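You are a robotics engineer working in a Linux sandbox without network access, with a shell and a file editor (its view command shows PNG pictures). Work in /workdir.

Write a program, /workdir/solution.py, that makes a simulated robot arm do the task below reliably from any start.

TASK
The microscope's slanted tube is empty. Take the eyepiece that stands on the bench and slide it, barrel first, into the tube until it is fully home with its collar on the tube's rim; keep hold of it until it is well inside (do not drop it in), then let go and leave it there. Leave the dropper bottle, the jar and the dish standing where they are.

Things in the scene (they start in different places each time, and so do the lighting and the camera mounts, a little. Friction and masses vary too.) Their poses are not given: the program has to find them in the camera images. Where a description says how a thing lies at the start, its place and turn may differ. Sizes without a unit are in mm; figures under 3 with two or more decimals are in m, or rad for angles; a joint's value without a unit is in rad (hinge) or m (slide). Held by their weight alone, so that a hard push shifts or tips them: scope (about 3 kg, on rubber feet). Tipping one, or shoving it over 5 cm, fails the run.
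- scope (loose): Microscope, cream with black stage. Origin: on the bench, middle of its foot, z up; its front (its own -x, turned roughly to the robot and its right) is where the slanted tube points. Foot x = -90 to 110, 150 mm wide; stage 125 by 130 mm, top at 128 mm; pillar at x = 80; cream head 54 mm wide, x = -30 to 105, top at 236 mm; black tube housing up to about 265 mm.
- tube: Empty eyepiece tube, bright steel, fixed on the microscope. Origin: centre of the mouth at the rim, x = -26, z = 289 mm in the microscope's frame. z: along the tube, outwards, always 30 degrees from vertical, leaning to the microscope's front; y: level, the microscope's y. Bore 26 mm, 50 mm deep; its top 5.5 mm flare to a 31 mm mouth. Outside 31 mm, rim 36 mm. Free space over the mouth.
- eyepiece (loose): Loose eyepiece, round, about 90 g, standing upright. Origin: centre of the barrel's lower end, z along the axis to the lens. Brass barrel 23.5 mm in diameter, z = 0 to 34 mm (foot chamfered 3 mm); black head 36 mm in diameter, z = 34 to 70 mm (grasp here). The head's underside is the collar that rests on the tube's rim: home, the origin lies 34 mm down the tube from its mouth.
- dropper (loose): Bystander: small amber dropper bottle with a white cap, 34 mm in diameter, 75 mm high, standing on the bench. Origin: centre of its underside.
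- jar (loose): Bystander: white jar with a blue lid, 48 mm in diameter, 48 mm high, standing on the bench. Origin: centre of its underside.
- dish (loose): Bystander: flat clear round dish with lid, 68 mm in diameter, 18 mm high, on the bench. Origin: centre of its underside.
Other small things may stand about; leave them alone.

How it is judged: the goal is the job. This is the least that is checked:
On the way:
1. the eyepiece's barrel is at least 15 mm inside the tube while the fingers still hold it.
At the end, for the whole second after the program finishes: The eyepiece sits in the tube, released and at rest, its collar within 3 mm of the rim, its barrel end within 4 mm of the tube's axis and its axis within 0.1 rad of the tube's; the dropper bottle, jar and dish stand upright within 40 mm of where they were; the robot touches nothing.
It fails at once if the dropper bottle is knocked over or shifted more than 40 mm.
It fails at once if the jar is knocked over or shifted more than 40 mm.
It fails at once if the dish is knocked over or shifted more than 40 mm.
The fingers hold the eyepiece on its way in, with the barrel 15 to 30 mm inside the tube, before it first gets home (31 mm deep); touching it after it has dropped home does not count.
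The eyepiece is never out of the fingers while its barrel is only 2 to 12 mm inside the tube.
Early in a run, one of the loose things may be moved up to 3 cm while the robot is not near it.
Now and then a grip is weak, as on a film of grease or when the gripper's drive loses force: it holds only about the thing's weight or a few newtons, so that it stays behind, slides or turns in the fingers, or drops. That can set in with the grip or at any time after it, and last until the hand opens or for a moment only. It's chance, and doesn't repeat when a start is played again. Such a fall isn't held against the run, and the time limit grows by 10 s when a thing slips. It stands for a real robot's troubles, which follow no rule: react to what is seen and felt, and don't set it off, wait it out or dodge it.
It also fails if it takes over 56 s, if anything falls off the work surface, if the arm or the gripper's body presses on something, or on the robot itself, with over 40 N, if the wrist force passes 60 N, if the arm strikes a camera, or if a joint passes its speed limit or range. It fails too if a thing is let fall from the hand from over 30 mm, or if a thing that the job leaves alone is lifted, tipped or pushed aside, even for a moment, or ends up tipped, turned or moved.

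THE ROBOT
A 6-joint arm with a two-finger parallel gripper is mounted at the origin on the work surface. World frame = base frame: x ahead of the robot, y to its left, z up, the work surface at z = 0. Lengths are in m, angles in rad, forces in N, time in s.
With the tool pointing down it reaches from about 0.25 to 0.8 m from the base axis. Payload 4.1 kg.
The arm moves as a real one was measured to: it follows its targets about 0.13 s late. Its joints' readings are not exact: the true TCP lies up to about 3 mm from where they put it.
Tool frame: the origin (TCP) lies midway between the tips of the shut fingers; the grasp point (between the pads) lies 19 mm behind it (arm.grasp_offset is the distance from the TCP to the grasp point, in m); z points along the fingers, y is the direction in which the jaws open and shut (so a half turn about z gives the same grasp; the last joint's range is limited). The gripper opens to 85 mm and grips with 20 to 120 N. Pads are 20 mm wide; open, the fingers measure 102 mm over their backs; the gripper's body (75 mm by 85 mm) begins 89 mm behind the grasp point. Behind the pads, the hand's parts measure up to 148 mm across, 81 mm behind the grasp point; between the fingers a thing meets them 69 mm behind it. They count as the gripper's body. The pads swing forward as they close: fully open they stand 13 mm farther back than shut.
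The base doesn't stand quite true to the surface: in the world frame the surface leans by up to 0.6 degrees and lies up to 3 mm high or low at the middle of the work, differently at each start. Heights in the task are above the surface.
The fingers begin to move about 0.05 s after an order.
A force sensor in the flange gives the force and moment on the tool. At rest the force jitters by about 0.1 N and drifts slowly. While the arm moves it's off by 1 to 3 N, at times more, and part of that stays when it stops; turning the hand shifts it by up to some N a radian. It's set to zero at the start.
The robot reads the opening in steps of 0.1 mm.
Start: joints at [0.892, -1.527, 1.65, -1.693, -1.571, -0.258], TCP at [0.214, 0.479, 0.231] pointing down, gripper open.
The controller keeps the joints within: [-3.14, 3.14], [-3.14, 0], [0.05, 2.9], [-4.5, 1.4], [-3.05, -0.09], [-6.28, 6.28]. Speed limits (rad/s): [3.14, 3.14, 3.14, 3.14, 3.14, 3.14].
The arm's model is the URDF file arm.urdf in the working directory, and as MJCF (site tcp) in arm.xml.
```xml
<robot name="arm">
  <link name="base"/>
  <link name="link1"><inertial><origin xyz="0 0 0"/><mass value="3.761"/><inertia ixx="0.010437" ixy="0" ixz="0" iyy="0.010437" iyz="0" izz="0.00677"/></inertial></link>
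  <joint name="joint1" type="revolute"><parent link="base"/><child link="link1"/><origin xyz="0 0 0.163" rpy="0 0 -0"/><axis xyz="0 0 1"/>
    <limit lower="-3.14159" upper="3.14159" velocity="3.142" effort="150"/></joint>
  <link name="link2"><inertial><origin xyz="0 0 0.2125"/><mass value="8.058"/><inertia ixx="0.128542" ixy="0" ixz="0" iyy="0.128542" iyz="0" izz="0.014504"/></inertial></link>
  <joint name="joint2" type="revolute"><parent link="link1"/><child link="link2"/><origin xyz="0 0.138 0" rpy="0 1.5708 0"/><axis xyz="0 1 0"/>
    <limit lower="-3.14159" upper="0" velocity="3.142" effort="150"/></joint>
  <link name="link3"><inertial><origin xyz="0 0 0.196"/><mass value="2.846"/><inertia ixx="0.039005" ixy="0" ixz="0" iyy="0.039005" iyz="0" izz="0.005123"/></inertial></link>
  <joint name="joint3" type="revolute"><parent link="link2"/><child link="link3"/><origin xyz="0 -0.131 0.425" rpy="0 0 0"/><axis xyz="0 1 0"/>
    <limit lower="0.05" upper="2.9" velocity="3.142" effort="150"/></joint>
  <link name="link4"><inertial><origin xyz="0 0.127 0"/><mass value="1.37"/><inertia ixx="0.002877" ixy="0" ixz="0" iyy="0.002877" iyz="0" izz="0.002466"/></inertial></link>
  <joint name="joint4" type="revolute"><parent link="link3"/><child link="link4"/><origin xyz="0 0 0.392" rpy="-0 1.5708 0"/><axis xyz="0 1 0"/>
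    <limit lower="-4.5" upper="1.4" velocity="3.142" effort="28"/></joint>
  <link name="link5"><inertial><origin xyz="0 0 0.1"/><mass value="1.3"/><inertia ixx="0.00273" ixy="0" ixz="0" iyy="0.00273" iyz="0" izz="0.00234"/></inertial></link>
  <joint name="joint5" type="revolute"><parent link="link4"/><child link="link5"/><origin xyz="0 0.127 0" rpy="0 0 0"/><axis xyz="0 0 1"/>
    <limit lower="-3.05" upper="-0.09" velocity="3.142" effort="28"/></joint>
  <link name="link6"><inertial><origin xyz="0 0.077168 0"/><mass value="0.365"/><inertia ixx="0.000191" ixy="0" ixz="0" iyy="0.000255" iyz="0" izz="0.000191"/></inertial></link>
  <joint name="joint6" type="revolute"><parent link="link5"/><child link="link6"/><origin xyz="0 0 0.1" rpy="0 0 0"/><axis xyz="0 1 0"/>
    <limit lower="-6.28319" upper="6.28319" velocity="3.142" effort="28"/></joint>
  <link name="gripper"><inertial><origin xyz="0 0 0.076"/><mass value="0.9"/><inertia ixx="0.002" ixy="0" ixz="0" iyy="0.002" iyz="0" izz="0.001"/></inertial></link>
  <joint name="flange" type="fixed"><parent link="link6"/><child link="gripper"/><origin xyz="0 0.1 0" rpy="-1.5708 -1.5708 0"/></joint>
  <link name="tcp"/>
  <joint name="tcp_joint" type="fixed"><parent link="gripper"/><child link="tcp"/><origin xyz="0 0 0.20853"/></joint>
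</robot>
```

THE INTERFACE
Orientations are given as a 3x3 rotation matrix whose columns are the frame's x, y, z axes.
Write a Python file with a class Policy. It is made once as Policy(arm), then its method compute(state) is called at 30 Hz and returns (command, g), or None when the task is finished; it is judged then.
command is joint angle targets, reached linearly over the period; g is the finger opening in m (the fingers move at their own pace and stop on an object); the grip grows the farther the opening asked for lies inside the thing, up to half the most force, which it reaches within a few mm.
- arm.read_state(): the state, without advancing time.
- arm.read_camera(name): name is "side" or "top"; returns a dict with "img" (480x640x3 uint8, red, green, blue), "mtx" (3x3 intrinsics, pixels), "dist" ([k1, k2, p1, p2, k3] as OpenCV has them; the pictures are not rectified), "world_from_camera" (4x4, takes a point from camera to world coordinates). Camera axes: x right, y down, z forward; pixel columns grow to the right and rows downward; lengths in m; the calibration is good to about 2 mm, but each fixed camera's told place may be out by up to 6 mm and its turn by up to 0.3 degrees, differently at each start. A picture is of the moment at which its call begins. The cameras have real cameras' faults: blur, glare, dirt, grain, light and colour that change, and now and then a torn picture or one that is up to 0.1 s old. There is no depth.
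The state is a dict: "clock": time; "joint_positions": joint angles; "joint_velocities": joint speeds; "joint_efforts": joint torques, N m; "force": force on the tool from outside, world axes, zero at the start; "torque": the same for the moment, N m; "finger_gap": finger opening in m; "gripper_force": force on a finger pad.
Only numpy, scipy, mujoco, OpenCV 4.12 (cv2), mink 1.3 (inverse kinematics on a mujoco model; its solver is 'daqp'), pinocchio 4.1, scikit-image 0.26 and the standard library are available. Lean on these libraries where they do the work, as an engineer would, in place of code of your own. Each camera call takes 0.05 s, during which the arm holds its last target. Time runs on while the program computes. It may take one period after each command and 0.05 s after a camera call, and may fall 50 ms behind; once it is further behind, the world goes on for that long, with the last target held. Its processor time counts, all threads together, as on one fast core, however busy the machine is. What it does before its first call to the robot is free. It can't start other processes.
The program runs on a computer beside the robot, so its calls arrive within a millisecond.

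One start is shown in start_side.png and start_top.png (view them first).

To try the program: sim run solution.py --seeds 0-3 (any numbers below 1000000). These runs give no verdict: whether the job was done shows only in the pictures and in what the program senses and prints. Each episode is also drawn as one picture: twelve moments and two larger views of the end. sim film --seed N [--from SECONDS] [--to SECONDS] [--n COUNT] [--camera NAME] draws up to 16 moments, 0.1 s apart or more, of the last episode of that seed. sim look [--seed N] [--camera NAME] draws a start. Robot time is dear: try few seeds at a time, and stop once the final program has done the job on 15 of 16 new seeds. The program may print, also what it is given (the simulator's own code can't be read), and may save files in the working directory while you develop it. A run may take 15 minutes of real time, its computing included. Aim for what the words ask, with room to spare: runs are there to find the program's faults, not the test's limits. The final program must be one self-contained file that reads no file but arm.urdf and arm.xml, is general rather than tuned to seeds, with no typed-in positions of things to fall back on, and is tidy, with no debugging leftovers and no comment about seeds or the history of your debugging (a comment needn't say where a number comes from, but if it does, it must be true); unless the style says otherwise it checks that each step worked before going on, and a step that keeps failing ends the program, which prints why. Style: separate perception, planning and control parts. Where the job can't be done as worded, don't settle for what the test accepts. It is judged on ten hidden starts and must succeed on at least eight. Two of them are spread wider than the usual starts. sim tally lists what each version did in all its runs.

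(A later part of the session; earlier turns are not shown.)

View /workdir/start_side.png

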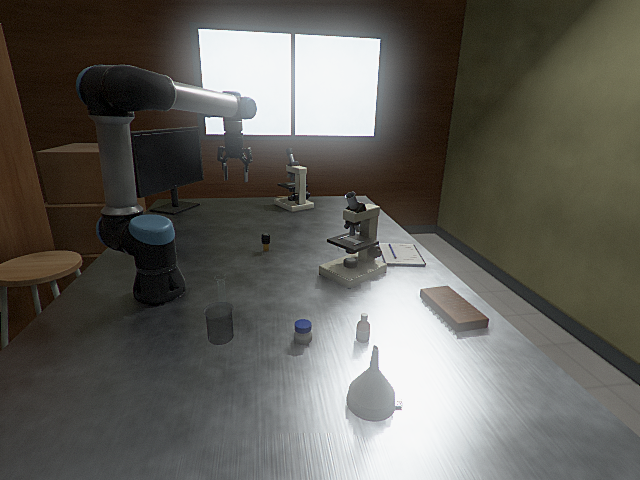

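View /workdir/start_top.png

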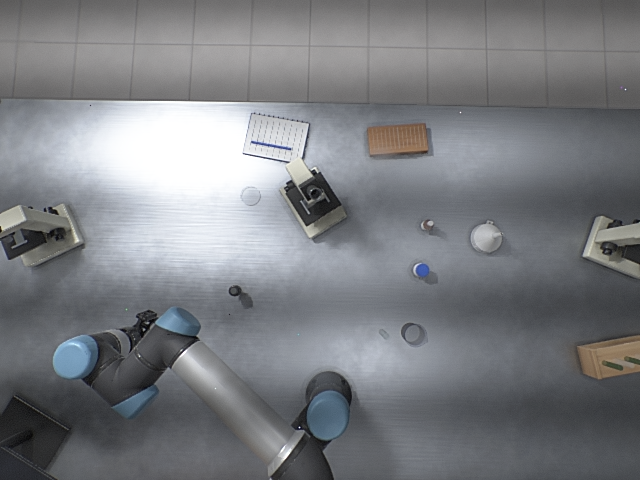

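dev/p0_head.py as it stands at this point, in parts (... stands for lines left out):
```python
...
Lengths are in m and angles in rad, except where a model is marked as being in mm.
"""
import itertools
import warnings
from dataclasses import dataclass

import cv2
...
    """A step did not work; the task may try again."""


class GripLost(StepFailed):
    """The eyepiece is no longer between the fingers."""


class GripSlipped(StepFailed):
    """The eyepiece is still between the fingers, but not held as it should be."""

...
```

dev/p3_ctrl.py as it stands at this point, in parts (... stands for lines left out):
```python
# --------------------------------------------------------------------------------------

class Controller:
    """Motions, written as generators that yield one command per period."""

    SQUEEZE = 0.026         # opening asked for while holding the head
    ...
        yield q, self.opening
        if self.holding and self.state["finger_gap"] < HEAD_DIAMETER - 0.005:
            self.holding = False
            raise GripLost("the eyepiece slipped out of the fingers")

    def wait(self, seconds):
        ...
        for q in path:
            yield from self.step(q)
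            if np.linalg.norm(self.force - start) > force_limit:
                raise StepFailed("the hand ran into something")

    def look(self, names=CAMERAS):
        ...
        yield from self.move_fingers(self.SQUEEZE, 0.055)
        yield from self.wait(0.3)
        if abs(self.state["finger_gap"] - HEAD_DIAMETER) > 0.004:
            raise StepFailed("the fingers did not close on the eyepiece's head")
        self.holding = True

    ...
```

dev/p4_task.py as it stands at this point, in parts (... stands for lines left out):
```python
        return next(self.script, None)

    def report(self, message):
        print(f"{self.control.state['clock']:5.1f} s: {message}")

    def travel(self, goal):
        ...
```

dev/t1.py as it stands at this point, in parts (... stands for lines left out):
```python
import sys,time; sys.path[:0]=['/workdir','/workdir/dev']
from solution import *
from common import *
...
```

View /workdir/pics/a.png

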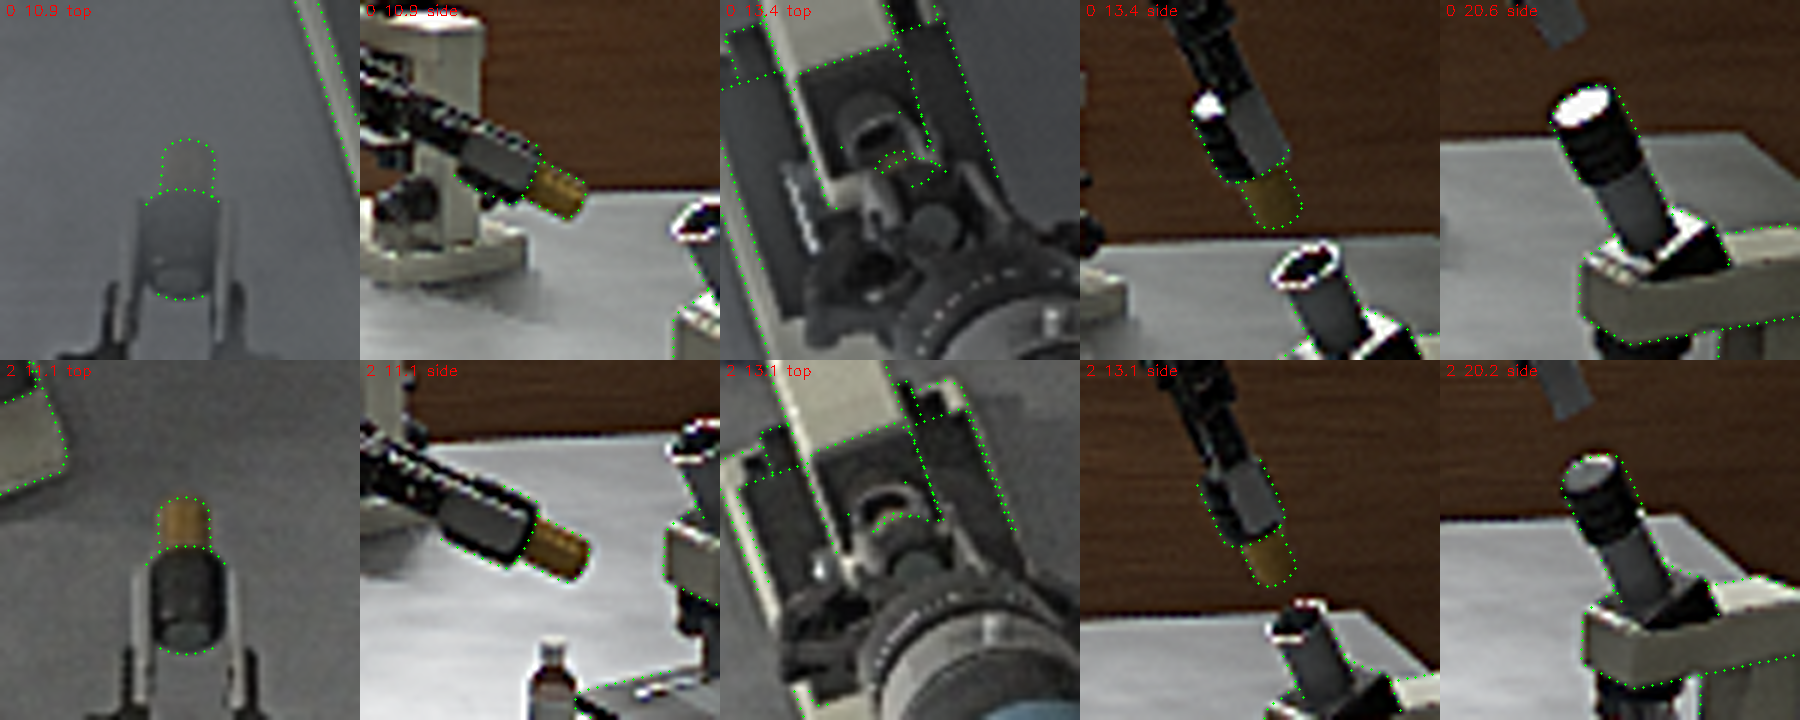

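```bash
cd /workdir/dev; python - <<'E'
import re
def sub(path, old, new):
    s=open(path).read(); assert s.count(old)==1,(path,old,s.count(old)); open(path,'w').write(s.replace(old,new))
def cut(path, start, end, new):
    s=open(path).read(); i=s.index(start); j=s.index(end,i) if end else len(s); open(path,'w').write(s[:i]+new+s[j:])
sub('p0_head.py','import warnings\n','from collections import deque\n')
cut('p0_head.py','class GripLost','# ------','''class GripLost(StepFailed):
    """The eyepiece is no longer between the fingers."""


''')
open('p0_head.py','a').write('''
# How the eyepiece may rest on the bench; lying, the middle of its head is over the origin.
STANDING = np.eye(4)
LYING = pose(0.018 * UP, (0, np.pi / 2, 0)) @ pose(-0.052 * UP)

BYSTANDERS = {"dropper": (0.017, 0.075), "jar": (0.024, 0.048), "dish": (0.034, 0.018)}
LOOKALIKES = 3          # the most places kept clear for one bystander
''')
p='p1_perc.py'
sub(p,'self.rest = np.eye(4)               #','self.rest = STANDING                #')
sub(p,'''        self.bystanders = {}
        self.clutter = np.zeros((0, 2))
''','''        self.background = {}                # the first view from each camera
        self.bystanders = {}                # for each name, the places where it may stand
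        self.clutter = np.zeros((0, 2))     # places that do not look like bare bench
''')
cut(p,'    def _align(','    def _fit(','''    def _evidence(self, view, pixels, normals, newcomer):
        """Edge evidence; for a newcomer, edges that were there from the start count little."""
        evidence = view.evidence(pixels, normals)
        if newcomer:
            evidence -= 0.7 * np.minimum(evidence, self.background[view.name].evidence(pixels, normals))
        return evidence

    def _align(self, view, outline, covariance, newcomer=False):
        """The likely shift in the picture that best puts an outline on edges, and its merit."""
        if len(outline.points) < self.MIN_POINTS:
            return np.zeros(2), 0.0
        reach = np.minimum(np.ceil(3.5 * np.sqrt(np.diag(covariance))), 10)
        shifts = np.stack(np.meshgrid(*(np.arange(-r, r + 0.1, 2 / 3) for r in reach)), -1)
        shifts = shifts.reshape(-1, 2)
        penalty = 0.008 * ((shifts @ np.linalg.inv(covariance)) * shifts).sum(1)
        shifts, penalty = shifts[penalty < 0.13], penalty[penalty < 0.13]
        some = slice(None, None, len(outline.points) // 100 + 1)
        merit = self._evidence(view, outline.pixels[some] + shifts[:, None], outline.normals[some],
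                               newcomer).mean(1) - penalty
        return shifts[merit.argmax()], merit.max()

''')
sub(p,'def _fit(self, model, place, views, blockers=()):','def _fit(self, model, place, views, blockers=(), newcomer=False):')
sub(p,'self._align(view, outline, covariance)[0]','self._align(view, outline, covariance, newcomer)[0]')
sub(p,'''        spread = (0.004, 0.004, 0.04)
''','''        spread = (0.004, 0.004, 0.04)
        before = est.x.copy(), est.P.copy()
''')
sub(p,'''        if max(support.values()) < 0.4:
''','''        if max(support.values()) < 0.4:
            est.x, est.P = before
''')
sub(p,'''        self.scope_known = True
        return support
''','''        self.scope_known = True
        return support

    def scope_in_place(self, views):
        return max(self.support(SCOPE, self.estimate.scope(), view) for view in views) > 0.5
''')
cut(p,'    def find_bystanders(','    def busyness(','''    def find_bystanders(self, views):
        """Place the dropper bottle, the jar and the dish, and map whatever else shows."""
        est, top = self.estimate, views[0]
        camera = est.camera(top)
        cap, body, flat = (PlanView(top, camera, z, *self.REGION, 0.0025) for z in (0.074, 0.048, 0.015))
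        redness = body.ring_mean(body.red, 0.012) - np.maximum(body.ring_mean(body.red, 0.030),
                                                               np.median(body.red))
        maps = {"dropper": (body, 0.7, np.clip(redness / 20, -0.3, 0.3)
                            - 0.7 * cap.ring_rise(cap.grey, 0.009)
                            - 0.5 * body.ring_rise(body.red, 0.017, 0.5)),
                "jar": (body, 0.6, -body.ring_rise(body.blue, 0.024)),
                "dish": (flat, 0.3, np.abs(flat.ring_rise(flat.grey, 0.034, 0.7)))}
        self.scores = {}
        for name, (plan, least, score) in maps.items():
            seen = [plan.points[cell] for cell in self._spots(top, plan, score, LOOKALIKES)
                    if score[cell] > least]
            self.scores[name] = [(plan.points[c][:2].round(2).tolist(), round(float(score[c]), 2)) for c in self._spots(top, plan, score, 4)]
            unseen = [place for place in self.bystanders.get(name, [])
                      if all(np.linalg.norm(place - other) > 0.045 for other in seen)]
            apart = [place for place in unseen + seen
                     if np.linalg.norm(place[:2] - est.x[est.LOOSE][:2]) > BYSTANDERS[name][0] + 0.012]
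            self.bystanders[name] = apart[:LOOKALIKES]
        if not len(self.clutter):
            coarse = cv2.blur(body.colour, (3, 3))[::2, ::2]
            bench = cv2.medianBlur(np.clip(coarse, 0, 255).astype(np.uint8), 31)
            odd = body.points[::2, ::2][np.abs(coarse - bench).max(2) > 11]
            self.clutter = odd[self._in_the_open(top, odd), :2]

    def _standing_guesses(self, top, region):
        """From above, the upright eyepiece is a dark, colourless ring round a paler lens."""
        plan = PlanView(top, self.estimate.camera(top), 0.06, *region, 0.002)
        tint = sum(np.maximum(plan.ring_mean(layer, 0.012) - plan.ring_mean(layer, 0.030), 0)
                   for layer in (plan.red, plan.blue))
        score = (plan.ring_rise(plan.grey, 0.0185) - 0.5 * plan.ring_rise(plan.grey, 0.010)
                 - np.minimum(tint / 20, 0.6))
        return [(score[cell], (*plan.points[cell][:2], 0.0), STANDING)
                for cell in self._spots(top, plan, score, 6)]

    def _lying_guesses(self, top, region):
        """From above, the fallen eyepiece is a dark square with a yellow stub."""
        plan = PlanView(top, self.estimate.camera(top), 0.018, *region, 0.003)
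        gx, gy = plan.edge_directions(plan.grey, 2.0)
        yellow = plan.colour[..., 0] - plan.colour[..., 2]
        x, y = np.mgrid[-22:23, -22:23] * plan.cell
        headings = np.radians(np.arange(0, 360, 15))
        scores = []
        for angle in headings:
            u = x * np.cos(angle) + y * np.sin(angle)
            v = np.abs(y * np.cos(angle) - x * np.sin(angle))
            head = np.clip((0.018 - np.maximum(np.abs(u), v)) / plan.cell + 0.5, 0, 1)
            hx, hy = np.gradient(-head)
            darker = (cv2.filter2D(gx, -1, hx) + cv2.filter2D(gy, -1, hy)) / np.hypot(hx, hy).sum()
            barrel = (np.abs(u + 0.035) < 0.015) & (v < 0.010)
            around = (np.abs(u + 0.025) < 0.038) & (v < 0.026) & ((np.abs(u + 0.035) > 0.02) | (v > 0.015))
            yellower = cv2.filter2D(yellow, -1, barrel / barrel.sum() - around / around.sum())
            scores.append(darker + 0.7 * yellower / (np.abs(yellower) + 12))
        scores = np.array(scores)
        best = scores.max(0)
        return [(best[i, j], (*plan.points[i, j, :2], headings[scores[:, i, j].argmax()]), LYING)
                for i, j in self._spots(top, plan, best, 6)]

    def _try_loose(self, views, place, rest):
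        """Put the loose eyepiece at a place and tell how well that suits the pictures."""
        est = self.estimate
        est.rest = rest
        est.reset(est.LOOSE, place, (0.003, 0.003, 0.15))
        total = 0
        for view in views:
            outline = trace(EYEPIECE, est.loose(), view, est.camera(view), [(SCOPE, est.scope())])
            covariance = self._pixel_covariance(view, est.loose, 0.045 * UP)
            total += outline.share * (self._align(view, outline, covariance)[1] - 0.3)
        return total

    def _is_bystander(self, view, place):
        """Whether a place was taken by something else from the start."""
        return any(np.linalg.norm(other[:2] - place[:2]) < 0.02
                   for name in ("dropper", "jar") for other in self.bystanders.get(name, []))

    def find_eyepiece(self, views, near=None, may_lie=False):
        """Look for the eyepiece on the bench, everywhere or near a place; True if found."""
        est, top = self.estimate, views[0]
        region = self.REGION if near is None else (near - 0.11, near + 0.11)
        guesses = self._standing_guesses(top, region)
        if may_lie:
            guesses = [guess for guess in guesses + self._lying_guesses(top, region)
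                       if not self._is_bystander(top, guess[1])]
        merits = [score + self._try_loose(views, place, rest) for score, place, rest in guesses]
        self.merits = sorted([(round(float(m), 2), round(float(g[0]), 2), np.round(g[1], 2).tolist(), 'L' if g[2] is LYING else 'S') for m, g in zip(merits, guesses)], reverse=True)[:3]
        if max(merits, default=0) < 1.0:
            return False
        self._try_loose(views, *guesses[np.argmax(merits)][1:])
        self._fit(EYEPIECE, est.loose, views, [(SCOPE, est.scope())])
        return True

    # The eyepiece in the hand and in the tube

    def note_grasp(self, tool):
        """Start the estimate of the grip from how the loose eyepiece stood to the tool."""
        est = self.estimate
        held = np.linalg.inv(tool) @ est.loose()
        x, _, z = transform(held, GRIP_HEIGHT * UP) + est.grasp_offset * UP
        pitch = np.arctan2(-held[0, 2], -held[2, 2])
        est.reset(est.GRIP, (x, 0, z, pitch), (0.004, 0.0005, 0.003, 0.03))

    def measure_grip(self, views, tool):
        """Fit the held eyepiece. Returns whether it has slipped, and each camera's support."""
        est = self.estimate
        blockers = [(SCOPE, est.scope())]

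        def place(x):
            return tool @ est.in_hand(x)

        def merits(turns):
            covariances = [self._pixel_covariance(view, place, 0.02 * UP) for view in views]
            for turn in turns:
                x = est.x.copy()
                x[est.GRIP][3] += turn
                outlines = [trace(EYEPIECE, place(x), view, est.camera(view), blockers, 2.0)
                            for view in views]
                yield np.mean([self._align(*seen, newcomer=True)[1]
                               for seen in zip(views, outlines, covariances)])

        # The arm's own error changes from pose to pose; it shows as a shift of the grip.
        est.loosen(est.GRIP, (0.001, 0.0007, 0.001, 0.012))
        unmoved, firm = max(merits([0])), est.P.copy()
        est.loosen(est.GRIP, (0.005, 0, 0.009, 0.06))
        turns = np.arange(-1.2, 1.21, 0.12)
        moved = np.array(list(merits(turns))) - 0.05 * np.abs(turns)
        slipped = moved.max() > unmoved + 0.07
        self.merits = (round(float(unmoved), 2), round(float(moved.max()), 2), round(float(turns[moved.argmax()]), 2))
        if slipped:
            est.x[est.GRIP][3] += turns[moved.argmax()]
        else:
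            est.P = firm
        return slipped, self._fit(EYEPIECE, place, views, blockers, newcomer=True)

    def depth_in_tube(self, views):
        """How far down the tube the barrel's end is seen to be, or None if the tube is empty."""
        est = self.estimate
        depths = np.arange(0.004, BARREL_LENGTH + 0.005, 0.002)
        merits = np.zeros(len(depths))
        for view, (k, depth) in itertools.product(views, enumerate(depths)):
            outline = trace(EYEPIECE[1:], est.tube() @ pose(-depth * UP), view, est.camera(view))
            merits[k] += self._align(view, outline, 0.1 * np.eye(2), newcomer=True)[1] / len(views)
        self.merits = merits.round(2).tolist()
        return depths[merits.argmax()] if merits.max() > 0.25 else None

    # What the planner needs to know about the pictures

''')
sub(p,'''        seen = ~np.any([other.hides(p, eye) for other in model if other is not solid], axis=0)
''','''        seen = np.ones(len(p), bool)
        for other in model:
            if other is not solid:
                seen &= ~other.hides(p, eye)
''')
sub(p,'def _is_bystander(self, view, place)','def _is_bystander(self, place)')
sub(p,'self._is_bystander(top, guess[1])','self._is_bystander(guess[1])')

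p='p2_plan.py'
sub(p,'    BYSTANDERS = {"dropper": (0.017, 0.075), "jar": (0.024, 0.048), "dish": (0.034, 0.018)}\n','')
sub(p,'SIGHT = 0.05 ','SIGHT = 0.06 ')
sub(p,'''            inner = body in ("link1", "link2", "link3")
            spec.body(body).add_geom(type=capsule, fromto=a + b, size=(radius, 0, 0), conaffinity=0
                                     if not inner else self.HAND,
                                     contype=self.HAND if body == "gripper" else self.ARM)
''','''            spec.body(body).add_geom(type=capsule, fromto=a + b, size=(radius, 0, 0),
                                     contype=self.HAND if body == "gripper" else self.ARM,
                                     conaffinity=self.HAND if body in ("link1", "link2", "link3") else 0)
''')
sub(p,'''        for name, (radius, height) in self.BYSTANDERS.items():
            spec.worldbody.add_body(name=name,''','''        for (name, (radius, height)), k in itertools.product(BYSTANDERS.items(), range(LOOKALIKES)):
            spec.worldbody.add_body(name=f"{name}{k}",''')
sub(p,'''        places = {"scope": scope, **{name: pose((*xy, 0)) for name, xy in bystanders.items()}}
''','''        places = {f"{name}{k}": pose((*place[:2], 0))
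                  for name, spots in bystanders.items() for k, place in enumerate(spots)}
        places["scope"] = scope
        self.data.mocap_pos[:] = -2 * UP
''')
cut(p,'    TRAVEL_HEIGHT =','    def __init__(self, kinematics','''    TRAVEL_HEIGHT = 0.23    # of the fingertips, to pass over things that are not modelled
    APPROACH = 0.06         # length of the straight move on to the eyepiece
    STANDOFF = 0.028        # of the barrel's end from the tube's mouth, for the last look
    COMPASS = np.array([heading(angle) for angle in np.radians(np.arange(0, 360, 45))])

''')
cut(p,'    def route(','    @staticmethod\n    def _bezier','''    def route(self, start, goal, gap):
        """Joint targets, one per period, along the lowest arch that clears the obstacles."""
        kin = self.kin
        ends = [(q, kin.tool(q), kin.clearance(q, gap)) for q in (start, goal)]

        def is_clear(q):
            tip = kin.tool(q)[:3, 3]
            room, floor = 0.048, self.TRAVEL_HEIGHT
            for _, T, end_room in ends:
                room = min(room, end_room - 0.004 + 0.15 * np.linalg.norm(tip - T[:3, 3]))
                floor = min(floor, T[2, 3] + np.linalg.norm(tip[:2] - T[:2, 3]))
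            return tip[2] >= floor - 0.025 and kin.clearance(q, gap) >= room

        for height in (None, *np.arange(0.2, 0.71, 0.05)):
            if height is None:
                middle = [(2 * start + goal) / 3, (start + 2 * goal) / 3]
            else:
                middle = [self._lifted(q, T, height) for q, T, _ in ends]
            knots = np.array([start, *middle, goal])
            if all(map(is_clear, self._bezier(knots, np.linspace(0, 1, 40)))):
                return self._timed(knots)
        raise StepFailed("there is no clear route for the arm")

    def _lifted(self, q, tool, height):
        """Joint angles that lift the tool towards a height, as far as the arm reaches."""
        for rise in np.arange(height - tool[2, 3], 0, -0.08):
            lifted = self.kin.solve(pose(rise * UP) @ tool, q)
            if lifted is not None:
                return lifted
        return q

''')
cut(p,'    def raised(','    def _least_roll','')
cut(p,'    def grasp(','    def _hold_at','''    def _crowding(self, q, gap):
        """How much unidentified clutter lies under the low parts of the wrist and hand."""
        ends, radii = self.kin.capsules(q, gap)
        centres, radii = ends[5:].reshape(-1, 3), np.repeat(radii[5:], 2)
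        lowness = np.clip(1 - (centres[:, 2] - radii) / self.TRAVEL_HEIGHT, 0, 1) ** 2
        clutter = self.perception.clutter
        clutter = clutter[np.linalg.norm(clutter - centres[-1, :2], axis=1) < 0.45]
        under = np.linalg.norm(clutter[:, None] - centres[:, :2], axis=2) < radii + 0.012
        return (under * lowness).max(1).sum()

    def _grasp_choices(self):
        """Tool poses on the eyepiece's head, each with how much it is preferred."""
        eyepiece, offset = self.estimate.loose(), self.estimate.grasp_offset
        axis = eyepiece[:3, 2]
        if self.estimate.rest is LYING:
            for lean in (0.75, 0.55, 0.35):
                z = -np.sin(lean) * axis - np.cos(lean) * UP
                point = transform(eyepiece, 0.054 * UP) + 0.007 * UP
                yield frame(point + offset * z, z, np.cross(UP, axis)), 0.02 * lean
            return
        for angle, lean in itertools.product(np.radians(np.arange(0, 180, 15)), (0, -0.25, 0.25)):
            jaws = heading(angle)
            z = -np.cos(lean) * axis + np.sin(lean) * np.cross(axis, jaws)
            # The jaws centre the eyepiece best along y, where the cameras place it worst.
            yield (frame(transform(eyepiece, GRIP_HEIGHT * UP) + offset * z, z, jaws),
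                   0.005 * abs(jaws[1]) - 0.04 * abs(lean))

    def grasp(self, q):
        """The tool pose and the opening for taking the eyepiece with most room."""
        kin = self.kin
        options = []
        for tool, preference in self._grasp_choices():
            tool, goal = self._least_roll(tool, q)
            if goal is None:
                continue
            approach = [goal] + [kin.solve(pose(rise * UP) @ tool, goal) for rise in (0.04, 0.09)]
            if any(step is None for step in approach):
                continue
            for opening in (0.074, 0.058):
                room = min(kin.clearance(step, opening) for step in approach)
                merit = (min(room, 0.025) + preference + 0.4 * opening
                         - 0.00005 * self._crowding(goal, opening))
                if room > 0.003:
                    options.append((merit, tool, opening))
        if not options:
            raise StepFailed("the hand has no room to reach the eyepiece")
        return max(options, key=lambda option: option[0])[1:]

    def lookout(self, grasp, opening, q):
        """Joint angles with the fingers close over the eyepiece and the arm not hiding it."""
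        est, top = self.estimate, self.perception.background["top"]
        head = transform(est.loose(), 0.05 * UP)
        eyepiece = head + np.vstack([0.045 * self.COMPASS, 0.022 * self.COMPASS])
        upright = frame((*head[:2], 0), -UP, grasp[:3, 1])
        options = []
        for (away, height, lean), direction in itertools.product(
                ((0.02, 0.125, 0.25), (0.04, 0.125, 0.45), (0.07, 0.15, 0.45), (0.12, 0.23, 0.3),
                 (0.2, 0.28, 0.2)), self.COMPASS):
            tool = pose(rotvec=lean * np.cross(UP, direction)) @ upright
            tool[:3, 3] = upright[:3, 3] + away * direction + height * UP
            goal = self.kin.solve_afar(tool, q[5])
            if goal is None or self.kin.clearance(goal, opening) < 0.04:
                continue
            in_sight = self.perception.share_in_sight(top, eyepiece, self.kin.capsules(goal, opening))
            options.append((2 * in_sight - 2 * (away + height) - 0.2 * lean
                            - 0.002 * self._crowding(goal, opening), goal))
        if not options:
            raise StepFailed("there is no place from which to look at the eyepiece")
        return max(options, key=lambda option: option[0])[1]

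''')
cut(p,'    def showing(','    def entry(','''    def showings(self, q):
        """Joint angles that show the held barrel to both cameras beside the tube, best first."""
        est, perception = self.estimate, self.perception
        top = perception.background["top"]
        mouth = est.tube()[:3, 3]
        scope = transform(est.scope(), np.vstack([s.corners.mean(0) for s in SCOPE]))
        side = 1 if self.kin.tool(q)[1, 3] > mouth[1] else -1
        axis = (-np.sin(1.1), 0, np.cos(1.1))
        options = []
        for x, y, z in itertools.product((0.53, 0.61), (0.15, 0.21, 0.27), (0.22, 0.27)):
            tip = np.array([x, mouth[1] + side * y, z])
            for T, goal in self._hold_at(frame(tip, axis, (0, 1, 0)), q):
                if self.kin.clearance(goal, HEAD_DIAMETER) < 0.045:
                    continue
                barrel = transform(T, np.outer((0, 0.015, 0.03), UP))
                capsules = self.kin.capsules(goal, HEAD_DIAMETER)
                merit = (perception.share_in_sight(top, scope, capsules)
                         - 1.5 * np.linalg.norm(tip - mouth) - 0.03 * np.abs(goal - q).sum()
                         - 0.02 * self._crowding(goal, HEAD_DIAMETER))
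                for view in perception.background.values():
                    merit += 2 * perception.share_in_sight(view, barrel, capsules)
                    merit -= 2 * hidden(barrel, est.camera(view), [(SCOPE, est.scope())]).mean()
                    merit -= perception.busyness(view, barrel[1])
                options.append((merit, tip, goal))
        if not options:
            raise StepFailed("there is no place to show the eyepiece to the cameras")
        options.sort(key=lambda option: -option[0])
        _, first, best = options[0]
        return [best] + [goal for _, tip, goal in options
                         if np.linalg.norm((tip - first)[:2]) > 0.07 and abs(goal[5] - best[5]) < 1][:1]

    def set_down(self, q):
        """The tool pose that stands the held eyepiece on a bare part of the bench."""
        est, kin, perception = self.estimate, self.kin, self.perception
        here = kin.tool(q)[:3, 3]
        spots = np.array(list(itertools.product(np.arange(0.38, 0.66, 0.04), np.arange(-0.4, 0.41, 0.04), [0])))
        bare = np.array([np.linalg.norm(perception.clutter - spot[:2], axis=1).min(initial=1) for spot in spots])
        in_sight = ~hidden(spots + 0.035 * UP, est.camera(perception.background["side"]),
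                           [(SCOPE, est.scope())])
        apart = np.abs(transform(np.linalg.inv(est.scope()), spots)[:, :2]).max(1) > 0.18
        promise = (np.minimum(bare, 0.07) * 8 + 0.15 * in_sight + apart
                   - np.linalg.norm(spots - here, axis=1))
        options = []
        for k, jaws in itertools.product(np.argsort(-promise)[:8], self.COMPASS):
            eyepiece = est.bench() @ frame(spots[k], UP, jaws)
            tool = eyepiece @ np.linalg.inv(est.in_hand())
            goal = kin.solve_afar(tool, q[5])
            if goal is None or kin.clearance(goal, 0.07) < 0.02:
                continue
            wrist = kin.capsules(goal, 0.07)[0][5:8, :, 2].min()
            options.append((promise[k] + 3 * min(wrist, 0.27) + 0.15 * abs(jaws[1])
                            - 0.05 * np.abs(goal - q).sum() - 0.004 * self._crowding(goal, 0.07), tool))
        if not options:
            raise StepFailed("there is no room to stand the eyepiece on the bench")
        return max(options, key=lambda option: option[0])[1]

''')
sub(p,'> 0.015:','> 0.012:')
E
cat > p3_ctrl.py <<'E'


# --------------------------------------------------------------------------------------
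# Control
# --------------------------------------------------------------------------------------

class Controller:
    """Motions, written as generators that yield one command per period."""

    SQUEEZE = 0.024                 # opening asked for while holding the head
    HEAD_READING = (0.029, 0.039)   # opening read with the head between the pads
    FIRM = 20.0                     # least pad force of a sound grip, N

    def __init__(self, arm, kinematics):
        self.arm = arm
        self.kin = kinematics
        self.state = None
        self.target = None
        self.velocity = np.zeros(6)
        self.opening = 0.085
        self.holding = False
        self.weak_for = 0.0

    def observe(self, state):
        self.state = state
        if self.target is None:
            self.target = np.array(state["joint_positions"])

    @property
    def gap(self):
        return self.state["finger_gap"]

    @property
    def wrench(self):
        return np.array([self.state["force"], self.state["torque"]])

    def tool(self):
        return self.kin.tool(self.state["joint_positions"])

    def step(self, q):
        if q is None:
            raise StepFailed("the hand's next pose is out of reach")
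        self.velocity, self.target = q - self.target, q
        yield q, self.opening
        weak = self.holding and self.state["gripper_force"] < self.FIRM
        self.weak_for = self.weak_for + PERIOD if weak else 0.0
        if self.holding and self.gap < self.HEAD_READING[0]:
            self.holding = False
            raise GripLost("the eyepiece slipped out of the fingers")

    def wait(self, seconds):
        for _ in range(round(seconds / PERIOD)):
            yield from self.step(self.target)

    def brake(self):
        velocity = self.velocity
        for share in (0.8, 0.6, 0.4, 0.2, 0):
            yield from self.step(self.target + share * velocity)

    def settle(self):
        """Wait until the arm has stood still for as long as a picture can be old."""
        for _ in range(20):
            yield from self.step(self.target)
            if np.abs(self.state["joint_velocities"]).max() < 0.01:
                break
        yield from self.wait(0.1)

    def follow(self, path, force_limit, need_firm_grip=False):
        """Run through joint targets. The sensor's zero wanders, so only a quick rise is a touch."""
        recent = deque(maxlen=8)
        for q in path:
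            recent.append(self.wrench[0])
            yield from self.step(q)
            if np.linalg.norm(self.wrench[0] - recent[0]) > force_limit:
                self.velocity = np.zeros(6)
                self.target = np.array(self.state["joint_positions"])
                raise StepFailed("the hand ran into something")
            if need_firm_grip and self.weak_for > 0.3:
                raise StepFailed("the grip has gone weak")

    def look(self):
        yield from self.settle()
        capsules = self.kin.capsules(self.state["joint_positions"], self.gap)
        shots = [[self.arm.read_camera(name) for name in CAMERAS] for _ in range(3)]
        return [View(name, series, capsules) for name, series in zip(CAMERAS, zip(*shots))]

    def move_fingers(self, opening, speed):
        count = int(abs(opening - self.opening) / (speed * PERIOD)) + 1
        for value in np.linspace(self.opening, opening, count + 1)[1:]:
            self.opening = float(value)
            yield from self.step(self.target)

    def grip(self):
        """Close on the head; a grip that comes out weak is opened and taken afresh."""
        for _ in range(3):
            yield from self.move_fingers(self.SQUEEZE, 0.055)
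            yield from self.wait(0.2)
            if not self.HEAD_READING[0] < self.gap < self.HEAD_READING[1]:
                raise StepFailed("the fingers did not close on the eyepiece's head")
            if self.state["gripper_force"] > self.FIRM:
                self.holding = True
                return
            yield from self.release(0.06)
        raise StepFailed("the fingers do not grip firmly")

    def release(self, opening):
        self.holding = False
        self.opening = max(self.opening, min(self.gap - 0.003, opening))
        if self.opening < 0.042:
            yield from self.move_fingers(0.042, 0.04)
        yield from self.move_fingers(opening, 0.12)
        yield from self.wait(0.15)

    def feel_along(self, tool_at, axes, start, expected, limit, give_way):
        """Advance along -z of `axes` until something stops the load, pressing with a few N.

        tool_at(depth, offset) is the tool pose for a depth and a sideways offset. The advance
        slows near the depths in `expected` and ends at `limit` in any case. With give_way the
        hand yields to sideways forces. Returns whether it was stopped, the depth and the offset.
        """
        push, lever = 6.0, self.kin.tcp_height + 0.025
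        yield from self.settle()
        zero = 0
        for _ in range(4):
            yield from self.step(self.target)
            zero += self.wrench / 4
        place, track = np.array([0.0, 0.0, start]), deque(maxlen=15)
        for _ in range(round(12 / PERIOD)):
            force, moment = (self.wrench - zero) @ axes
            # The moment about the flange tells the sideways force with far less noise.
            sideways = np.array([-moment[1], moment[0]]) / lever * give_way
            load = np.linalg.norm(sideways)
            track.append(place.copy())
            if force[2] > push / 2 and len(track) == track.maxlen and np.ptp(track, axis=0).max() < 3e-4:
                return True, place[2], place[:2]
            if place[2] > limit:
                break
            if load > 0.4:
                place[:2] += sideways / load * min(0.001 * (load - 0.4), 0.005) * PERIOD
            if force[2] > 2.5 or load > 1.5:
                speed = max(0.0005 * (push - force[2] - 0.5 * load), -0.004)
            else:
                speed = 0.006 if np.abs(place[2] - np.array(expected)).min() < 0.005 else 0.014
            place[2] += speed * PERIOD
            yield from self.step(self.kin.solve(tool_at(place[2], place[:2]), self.target))
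        return False, place[2], place[:2]
E
cat > p4_task.py <<'E'


# --------------------------------------------------------------------------------------
# Task
# --------------------------------------------------------------------------------------

class Policy:
    ATTEMPTS = 5
    LAST_START = 48.0       # no new attempt begins after this many seconds

    def __init__(self, arm):
        self.kin = Kinematics()
        self.perception = Perception(arm.grasp_offset)
        self.estimate = self.perception.estimate
        self.planner = Planner(self.kin, self.perception)
        self.control = Controller(arm, self.kin)
        self.touched = False        # until it is touched, the eyepiece stands upright
        self.parks = []             # arm poses that leave the bench in sight
        self.script = self.run()

    def compute(self, state):
        self.control.observe(state)
        return next(self.script, None)

    def report(self, message):
        print(f"{self.control.state['clock']:5.1f} s: {message}")

    def run(self):
        start = self.control.target
        self.parks = [start, start - (np.pi / 2 + start[0], 0, 0, 0, 0, 0)]
        for attempt in range(self.ATTEMPTS):
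            try:
                if attempt:
                    yield from self.free_the_hand()
                yield from self.take_eyepiece()
                yield from self.calibrate()
                yield from self.insert()
                self.report("done: the eyepiece is home in the tube")
                return
            except StepFailed as failure:
                reason = str(failure)
                self.report(f"attempt {attempt + 1} failed: {reason}")
            if self.control.state["clock"] > self.LAST_START:
                break
        self.report(f"giving up: {reason}")

    # Moves

    def travel(self, goal, need_firm_grip=False):
        control = self.control
        if goal is None:
            raise StepFailed("the hand's next pose is out of reach")
        self.kin.set_load(self.estimate.in_hand() if control.holding else None)
        path = self.planner.route(control.target, goal, max(control.gap, control.opening))
        yield from control.follow(path, 25.0, need_firm_grip)

    def travel_to(self, tool):
        yield from self.travel(self.kin.solve_afar(tool, self.control.target[5]))

    def straight(self, tool, speed, force_limit=20.0, need_firm_grip=False):
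        path = self.planner.line(self.control.target, tool, speed)
        yield from self.control.follow(path, force_limit, need_firm_grip)

    def rise(self, distance):
        yield from self.straight(pose(distance * UP) @ self.kin.tool(self.control.target), 0.12)

    # Taking the eyepiece

    def survey(self, near=None):
        """Look over the bench; True if the eyepiece is found."""
        perception = self.perception
        views = yield from self.control.look()
        perception.background = perception.background or {view.name: view for view in views}
        s = perception.find_scope(views)
        found = perception.find_eyepiece(views, near, may_lie=self.touched)
        if found and not self.touched:
            perception.find_bystanders(views)
        self.planner.update_obstacles()
        self.report(f"DBG { {k: round(v, 2) for k, v in s.items()} } scope {self.estimate.x[15:18].round(4)} eye {self.estimate.x[18:21].round(4)} {perception.merits}")
        return found

    def search(self):
        """Find the eyepiece anywhere on the bench, moving the arm aside if it must."""
        if (yield from self.survey()):
            return
        for park in self.parks:
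            yield from self.travel(park)
            if (yield from self.survey()):
                return
        raise StepFailed("the eyepiece cannot be seen anywhere on the bench")

    def pick(self):
        """Go to the eyepiece, make sure from close by that it is still there, and lift it."""
        control, planner, est = self.control, self.planner, self.estimate
        self.kin.set_load(None)
        for _ in range(4):
            place = est.x[est.LOOSE][:2].copy()
            grasp, control.opening = planner.grasp(control.target)
            yield from self.travel(planner.lookout(grasp, control.opening, control.target))
            if not (yield from self.survey(near=place)):
                raise StepFailed("the eyepiece is not where it was seen")
            if np.linalg.norm(est.x[est.LOOSE][:2] - place) < 0.008:
                break
        else:
            raise StepFailed("the eyepiece does not keep still")
        grasp, control.opening = planner.grasp(control.target)
        yield from self.travel_to(pose(planner.APPROACH * UP) @ grasp)
        self.touched = True
        yield from self.straight(grasp, 0.06, 10.0)
        yield from control.settle()
        yield from control.grip()
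        self.perception.note_grasp(control.tool())
        self.report(f"DBG gripped {control.state['finger_gap']:.4f} {control.state['gripper_force']:.1f}")
        yield from self.straight(pose(planner.APPROACH * UP) @ grasp, 0.08)

    def take_eyepiece(self):
        yield from self.search()
        yield from self.pick()
        for _ in range(2):
            if self.estimate.rest is STANDING:
                return
            self.report("the eyepiece had fallen over; standing it up")
            yield from self.set_down()
            yield from self.pick()
        raise StepFailed("the eyepiece does not stay upright")

    def set_down(self):
        """Stand the held eyepiece on the bench and lift the open hand off it."""
        control, est = self.control, self.estimate
        height = 0.02
        for _ in range(3):
            self.kin.set_load(est.in_hand())
            planned = est.in_hand()
            tool = self.planner.set_down(control.target)
            spot = tool @ planned
            yield from self.travel_to(pose(2 * height * UP) @ tool)
            views = yield from control.look()
            slipped, s = self.perception.measure_grip(views, control.tool())
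            self.report(f"DBG setdown {slipped} {s} {self.perception.merits} {(est.x[21:]*1000).round(1)} at {spot[:3,3].round(3)}")
            if not slipped:
                break
        tool = spot @ np.linalg.inv(est.in_hand())
        yield from self.straight(pose(height / 2 * UP) @ tool, 0.04, 8.0)
        yield from control.feel_along(lambda depth, _: pose(-depth * UP) @ tool, np.eye(3),
                                      -height / 2, [0.0], 0.008, give_way=False)
        yield from control.release(0.07)
        est.rest = STANDING
        est.reset(est.LOOSE, (*spot[:2, 3], 0), (0.003, 0.003, 0.15))
        self.kin.set_load(None)
        yield from self.rise(self.planner.APPROACH)

    def free_the_hand(self):
        """After a failure: stop, and end up with the hand open and clear of everything."""
        control = self.control
        try:
            yield from control.brake()
            if control.holding:
                yield from self.set_down()
                return
        except GripLost:
            yield from control.brake()
        yield from control.release(0.06)
        if self.kin.tool(control.target)[2, 3] < 0.12:
            yield from self.rise(0.08)

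    # Putting it into the tube

    def check_grip(self, views):
        """Measure the grip. Returns whether the eyepiece has slipped and the cameras' support."""
        est = self.estimate
        slipped, support = self.perception.measure_grip(views, self.control.tool())
        self.report(f"DBG grip {slipped} { {k: round(v, 2) for k, v in support.items()} } {self.perception.merits} {(est.x[21:]*1000).round(1)}")
        across, _, along, pitch = est.x[est.GRIP]
        if abs(across) > 0.011 or not -0.008 < along < 0.016 or abs(pitch) > 0.4:
            raise StepFailed("the eyepiece sits badly in the fingers")
        self.kin.set_load(est.in_hand())
        return slipped, support

    def calibrate(self):
        """Show the held eyepiece to both cameras next to the microscope, and fit both."""
        self.kin.set_load(self.estimate.in_hand())
        for goal in self.planner.showings(self.control.target):
            yield from self.travel(goal, need_firm_grip=True)
            views = yield from self.control.look()
            _, support = self.check_grip(views)
            s = self.perception.find_scope(views)
            self.report(f"DBG { {k: round(v, 2) for k, v in s.items()} } scope {self.estimate.x[15:18].round(4)} {(self.estimate.x[:15]*1000).round(1).tolist()}")
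            if min(support.values()) > 0.45:
                break
        self.planner.update_obstacles()

    def line_up(self):
        """Hold the eyepiece just outside the mouth until it is seen to keep still there."""
        for _ in range(3):
            spin, goal = self.planner.entry(self.control.target)
            yield from self.travel(goal)
            views = yield from self.control.look()
            slipped, _ = self.check_grip(views[1:])
            if not self.perception.scope_in_place(views):
                self.report("the microscope has shifted")
                self.perception.find_scope(views)
                self.planner.update_obstacles()
            elif slipped:
                self.report("the eyepiece has slipped in the fingers")
            else:
                return spin
        raise StepFailed("the eyepiece cannot be kept lined up with the tube")

    def slide_in(self, spin, aim):
        """One try, aimed off the tube's estimated axis; True if the collar reaches the rim."""
        control, planner, est = self.control, self.planner, self.estimate

        def tool_at(depth, offset):
            return planner.in_tube(spin, depth, aim + offset)

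        yield from self.straight(tool_at(-0.006, 0), 0.04, 8.0)
        stopped, depth, offset = yield from control.feel_along(
            tool_at, est.tube()[:3, :3], -0.006, [0.002, BARREL_LENGTH], BARREL_LENGTH + 0.006,
            give_way=True)
        self.report(f"DBG stopped {stopped} depth {depth:.4f} offset {offset.round(4)}")
        if stopped and abs(depth - BARREL_LENGTH) < 0.005:
            return True
        if depth > 0.012:
            views = yield from control.look()
            seen = self.perception.depth_in_tube(views[1:])
            self.report(f"DBG seen {seen} {self.perception.merits}")
            if seen is not None and seen > BARREL_LENGTH - 0.005:
                return True
        self.report(f"the barrel did not go home (stopped at {1000 * depth:.0f} mm)")
        yield from self.straight(tool_at(-planner.STANDOFF, offset), 0.04)
        return False

    def insert(self):
        control, est = self.control, self.estimate
        tube = est.tube()
        # Misses are likeliest along the side camera's line of sight, so retries step that way.
        blind = unit(transform(np.linalg.inv(tube), est.camera(self.perception.background["side"])[:3, 3])[:2])
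        try:
            for step in (0, 0, 0.006, -0.006):
                spin = yield from self.line_up()
                if (yield from self.slide_in(spin, step * blind)):
                    break
            else:
                raise StepFailed("the barrel does not go into the tube")
        except GripLost:
            self.report("the eyepiece slipped out of the fingers before it was felt to be home")
            yield from control.brake()
        yield from control.release(0.06)
        yield from self.straight(pose(0.07 * tube[:3, 2]) @ self.kin.tool(control.target), 0.1)
        views = yield from control.look()
        depth = self.perception.depth_in_tube(views[1:])
        self.report(f"DBG final {depth} {self.perception.merits}")
        if depth is None or depth < BARREL_LENGTH - 0.005:
            raise StepFailed("the eyepiece is not seen home in the tube")
E
sh build.sh; cd ..; cat > dev/t1.py <<'E'
import sys,time,glob; sys.path[:0]=['/workdir','/workdir/dev']
from solution import *
from common import *
ims=[]
for s in range(12):
    d=load(s); kin=Kinematics(); P=Perception(.0188); pl=Planner(kin,P); q=d['state']['joint_positions']
    t=[time.time()]
    V=[View(n,d[n][:3],kin.capsules(q,.085)) for n in CAMERAS]; P.background={v.name:v for v in V}
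    sup=P.find_scope(V); t.append(time.time()); ok=P.find_eyepiece(V); t.append(time.time()); P.find_bystanders(V); t.append(time.time())
    pl.update_obstacles(); g,op=pl.grasp(q); t.append(time.time()); lo=pl.lookout(g,op,q); t.append(time.time()); r=pl.route(q,lo,.078); t.append(time.time())
    qg=kin.solve_afar(g,lo[5]); cl=kin.clearance(qg,op); P.note_grasp(g); qu=kin.solve(pose(.06*UP)@g,qg); r1=pl.route(lo,qu,op); kin.set_load(P.estimate.in_hand());  sh=pl.showings(qu)[0];t.append(time.time()); r2=pl.route(qu,sh,.036); sp,en=pl.entry(sh); r3=pl.route(sh,en,.036)
    print(s,P.merits); print('    ',P.scores)
    print('    ',np.diff(t).round(2),'jaws',g[:2,1].round(2),op,round(cl,3),(kin.tool(lo)-g)[:3,3].round(2),len(r),len(r1),len(r2),len(r3),kin.tool(sh)[:3,3].round(2),pl.set_down(sh)[:3,3].round(2))
    im=V[0].image.copy()
    for p in V[0].project(V[0].told_pose,np.insert(P.clutter,2,.048,1)).astype(int): im[p[1],p[0]]=(255,0,0)
    ims.append(im[80:420,100:540])
save('a',grid(ims,4))
E
export OMP_NUM_THREADS=1 OPENBLAS_NUM_THREADS=1; python dev/t1.py
```

View /workdir/pics/a.png

```text
0 [(1.59, 0.88, [0.53, 0.34, 0.0], 'S'), (0.76, 0.54, [0.21, -0.24, 0.0], 'S'), (0.68, 0.51, [0.8, 0.15, 0.0], 'S')]
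     {'dropper': [([0.65, -0.33], 1.26), ([0.82, -0.3], 0.87), ([0.65, 0.06], 0.75), ([0.81, -0.26], 0.73)], 'jar': [([0.42, -0.24], 0.83), ([0.85, 0.26], 0.42), ([0.69, 0.04], 0.28), ([0.83, 0.16], 0.27)], 'dish': [([0.53, -0.51], 0.84), ([0.22, 0.19], 0.78), ([0.21, -0.27], 0.72), ([0.66, -0.34], 0.65)]}
     [0.37 0.19 0.19 0.18 0.1  0.   0.1 ] jaws [-0.5  -0.87] 0.074 0.06 [-0.03  0.03  0.09] 54 22 67 60 [0.5  0.11 0.29] [0.42 0.12 0.04]
1 [(1.69, 0.94, [0.42, 0.23, 0.0], 'S'), (0.89, 0.62, [0.61, 0.36, 0.0], 'S'), (0.61, 0.53, [0.79, 0.16, 0.0], 'S')]
     {'dropper': [([0.61, 0.35], 1.29), ([0.69, 0.07], 1.05), ([0.43, 0.23], 1.03), ([0.72, -0.14], 0.91)], 'jar': [([0.43, -0.34], 0.89), ([0.82, -0.09], 0.43), ([0.84, 0.26], 0.3), ([0.76, -0.15], 0.29)], 'dish': [([0.59, -0.32], 0.86), ([0.54, -0.5], 0.79), ([0.43, -0.34], 0.71), ([0.21, 0.2], 0.69)]}
     [0.35 0.17 0.18 0.18 0.11 0.   0.12] jaws [-0. -1.] 0.074 0.06 [ 0.04 -0.    0.09] 48 29 72 91 [0.58 0.14 0.29] [0.5  0.12 0.04]
2 [(2.1, 1.13, [0.41, -0.22, 0.0], 'S'), (1.08, 0.61, [0.59, 0.31, 0.0], 'S'), (0.92, 0.52, [0.59, 0.34, 0.0], 'S')]
     {'dropper': [([0.6, 0.36], 1.2), ([0.69, 0.16], 1.04), ([0.82, -0.3], 0.84), ([0.6, -0.02], 0.77)], 'jar': [([0.66, -0.31], 0.85), ([0.85, 0.26], 0.45), ([0.25, 0.62], 0.33), ([0.85, -0.34], 0.3)], 'dish': [([0.53, -0.51], 0.77), ([0.22, 0.19], 0.73), ([0.66, -0.31], 0.7), ([0.21, -0.27], 0.64)]}
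     [0.35 0.18 0.18 0.18 0.11 0.01 0.11] jaws [ 0.5  -0.87] 0.074 0.06 [ 0.04 -0.    0.09] 89 28 30 35 [ 0.5  -0.1   0.29] [ 0.42 -0.08  0.04]
3 [(1.75, 0.96, [0.47, 0.37, 0.0], 'S'), (0.9, 0.73, [0.57, 0.01, 0.0], 'S'), (0.74, 0.58, [0.79, 0.15, 0.0], 'S')]
     {'dropper': [([0.42, 0.29], 1.2), ([0.82, -0.31], 0.9), ([0.37, -0.01], 0.8), ([0.49, 0.12], 0.78)], 'jar': [([0.6, -0.3], 0.83), ([0.86, -0.34], 0.24), ([0.84, 0.26], 0.24), ([0.77, 0.12], 0.23)], 'dish': [([0.42, -0.3], 0.83), ([0.53, -0.51], 0.81), ([0.2, -0.28], 0.72), ([0.6, -0.3], 0.66)]}
     [0.36 0.19 0.18 0.17 0.11 0.   0.1 ] jaws [ 0.26 -0.97] 0.074 0.047 [0.04 0.   0.09] 56 31 66 85 [0.5  0.13 0.29] [0.62 0.16 0.04]
4 [(1.95, 1.16, [0.45, -0.17, 0.0], 'S'), (1.19, 0.67, [0.46, 0.23, 0.0], 'S'), (0.67, 0.51, [0.6, 0.31, 0.0], 'S')]
     {'dropper': [([0.47, 0.27], 1.27), ([0.81, -0.31], 0.9), ([0.64, 0.1], 0.83), ([0.81, 0.28], 0.78)], 'jar': [([0.62, 0.34], 0.84), ([0.69, 0.09], 0.3), ([0.73, -0.01], 0.27), ([0.82, 0.16], 0.26)], 'dish': [([0.62, -0.32], 0.86), ([0.21, 0.19], 0.81), ([0.52, -0.51], 0.79), ([0.2, -0.28], 0.71)]}
     [0.35 0.18 0.18 0.19 0.1  0.01 0.11] jaws [ 0.26 -0.97] 0.074 0.06 [-0.04  0.    0.09] 113 25 32 44 [ 0.5  -0.15  0.29] [ 0.38 -0.08  0.04]
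Traceback (most recent call last):
  File "/workdir/dev/t1.py", line 10, in <module>
    pl.update_obstacles(); g,op=pl.grasp(q); t.append(time.time()); lo=pl.lookout(g,op,q); t.append(time.time()); r=pl.route(q,lo,.078); t.append(time.time())
                                                                                                                    ~~~~~~~~^^^^^^^^^^^
  File "/workdir/solution.py", line 872, in route
    raise StepFailed("there is no clear route for the arm")
solution.StepFailed: there is no clear route for the arm
```

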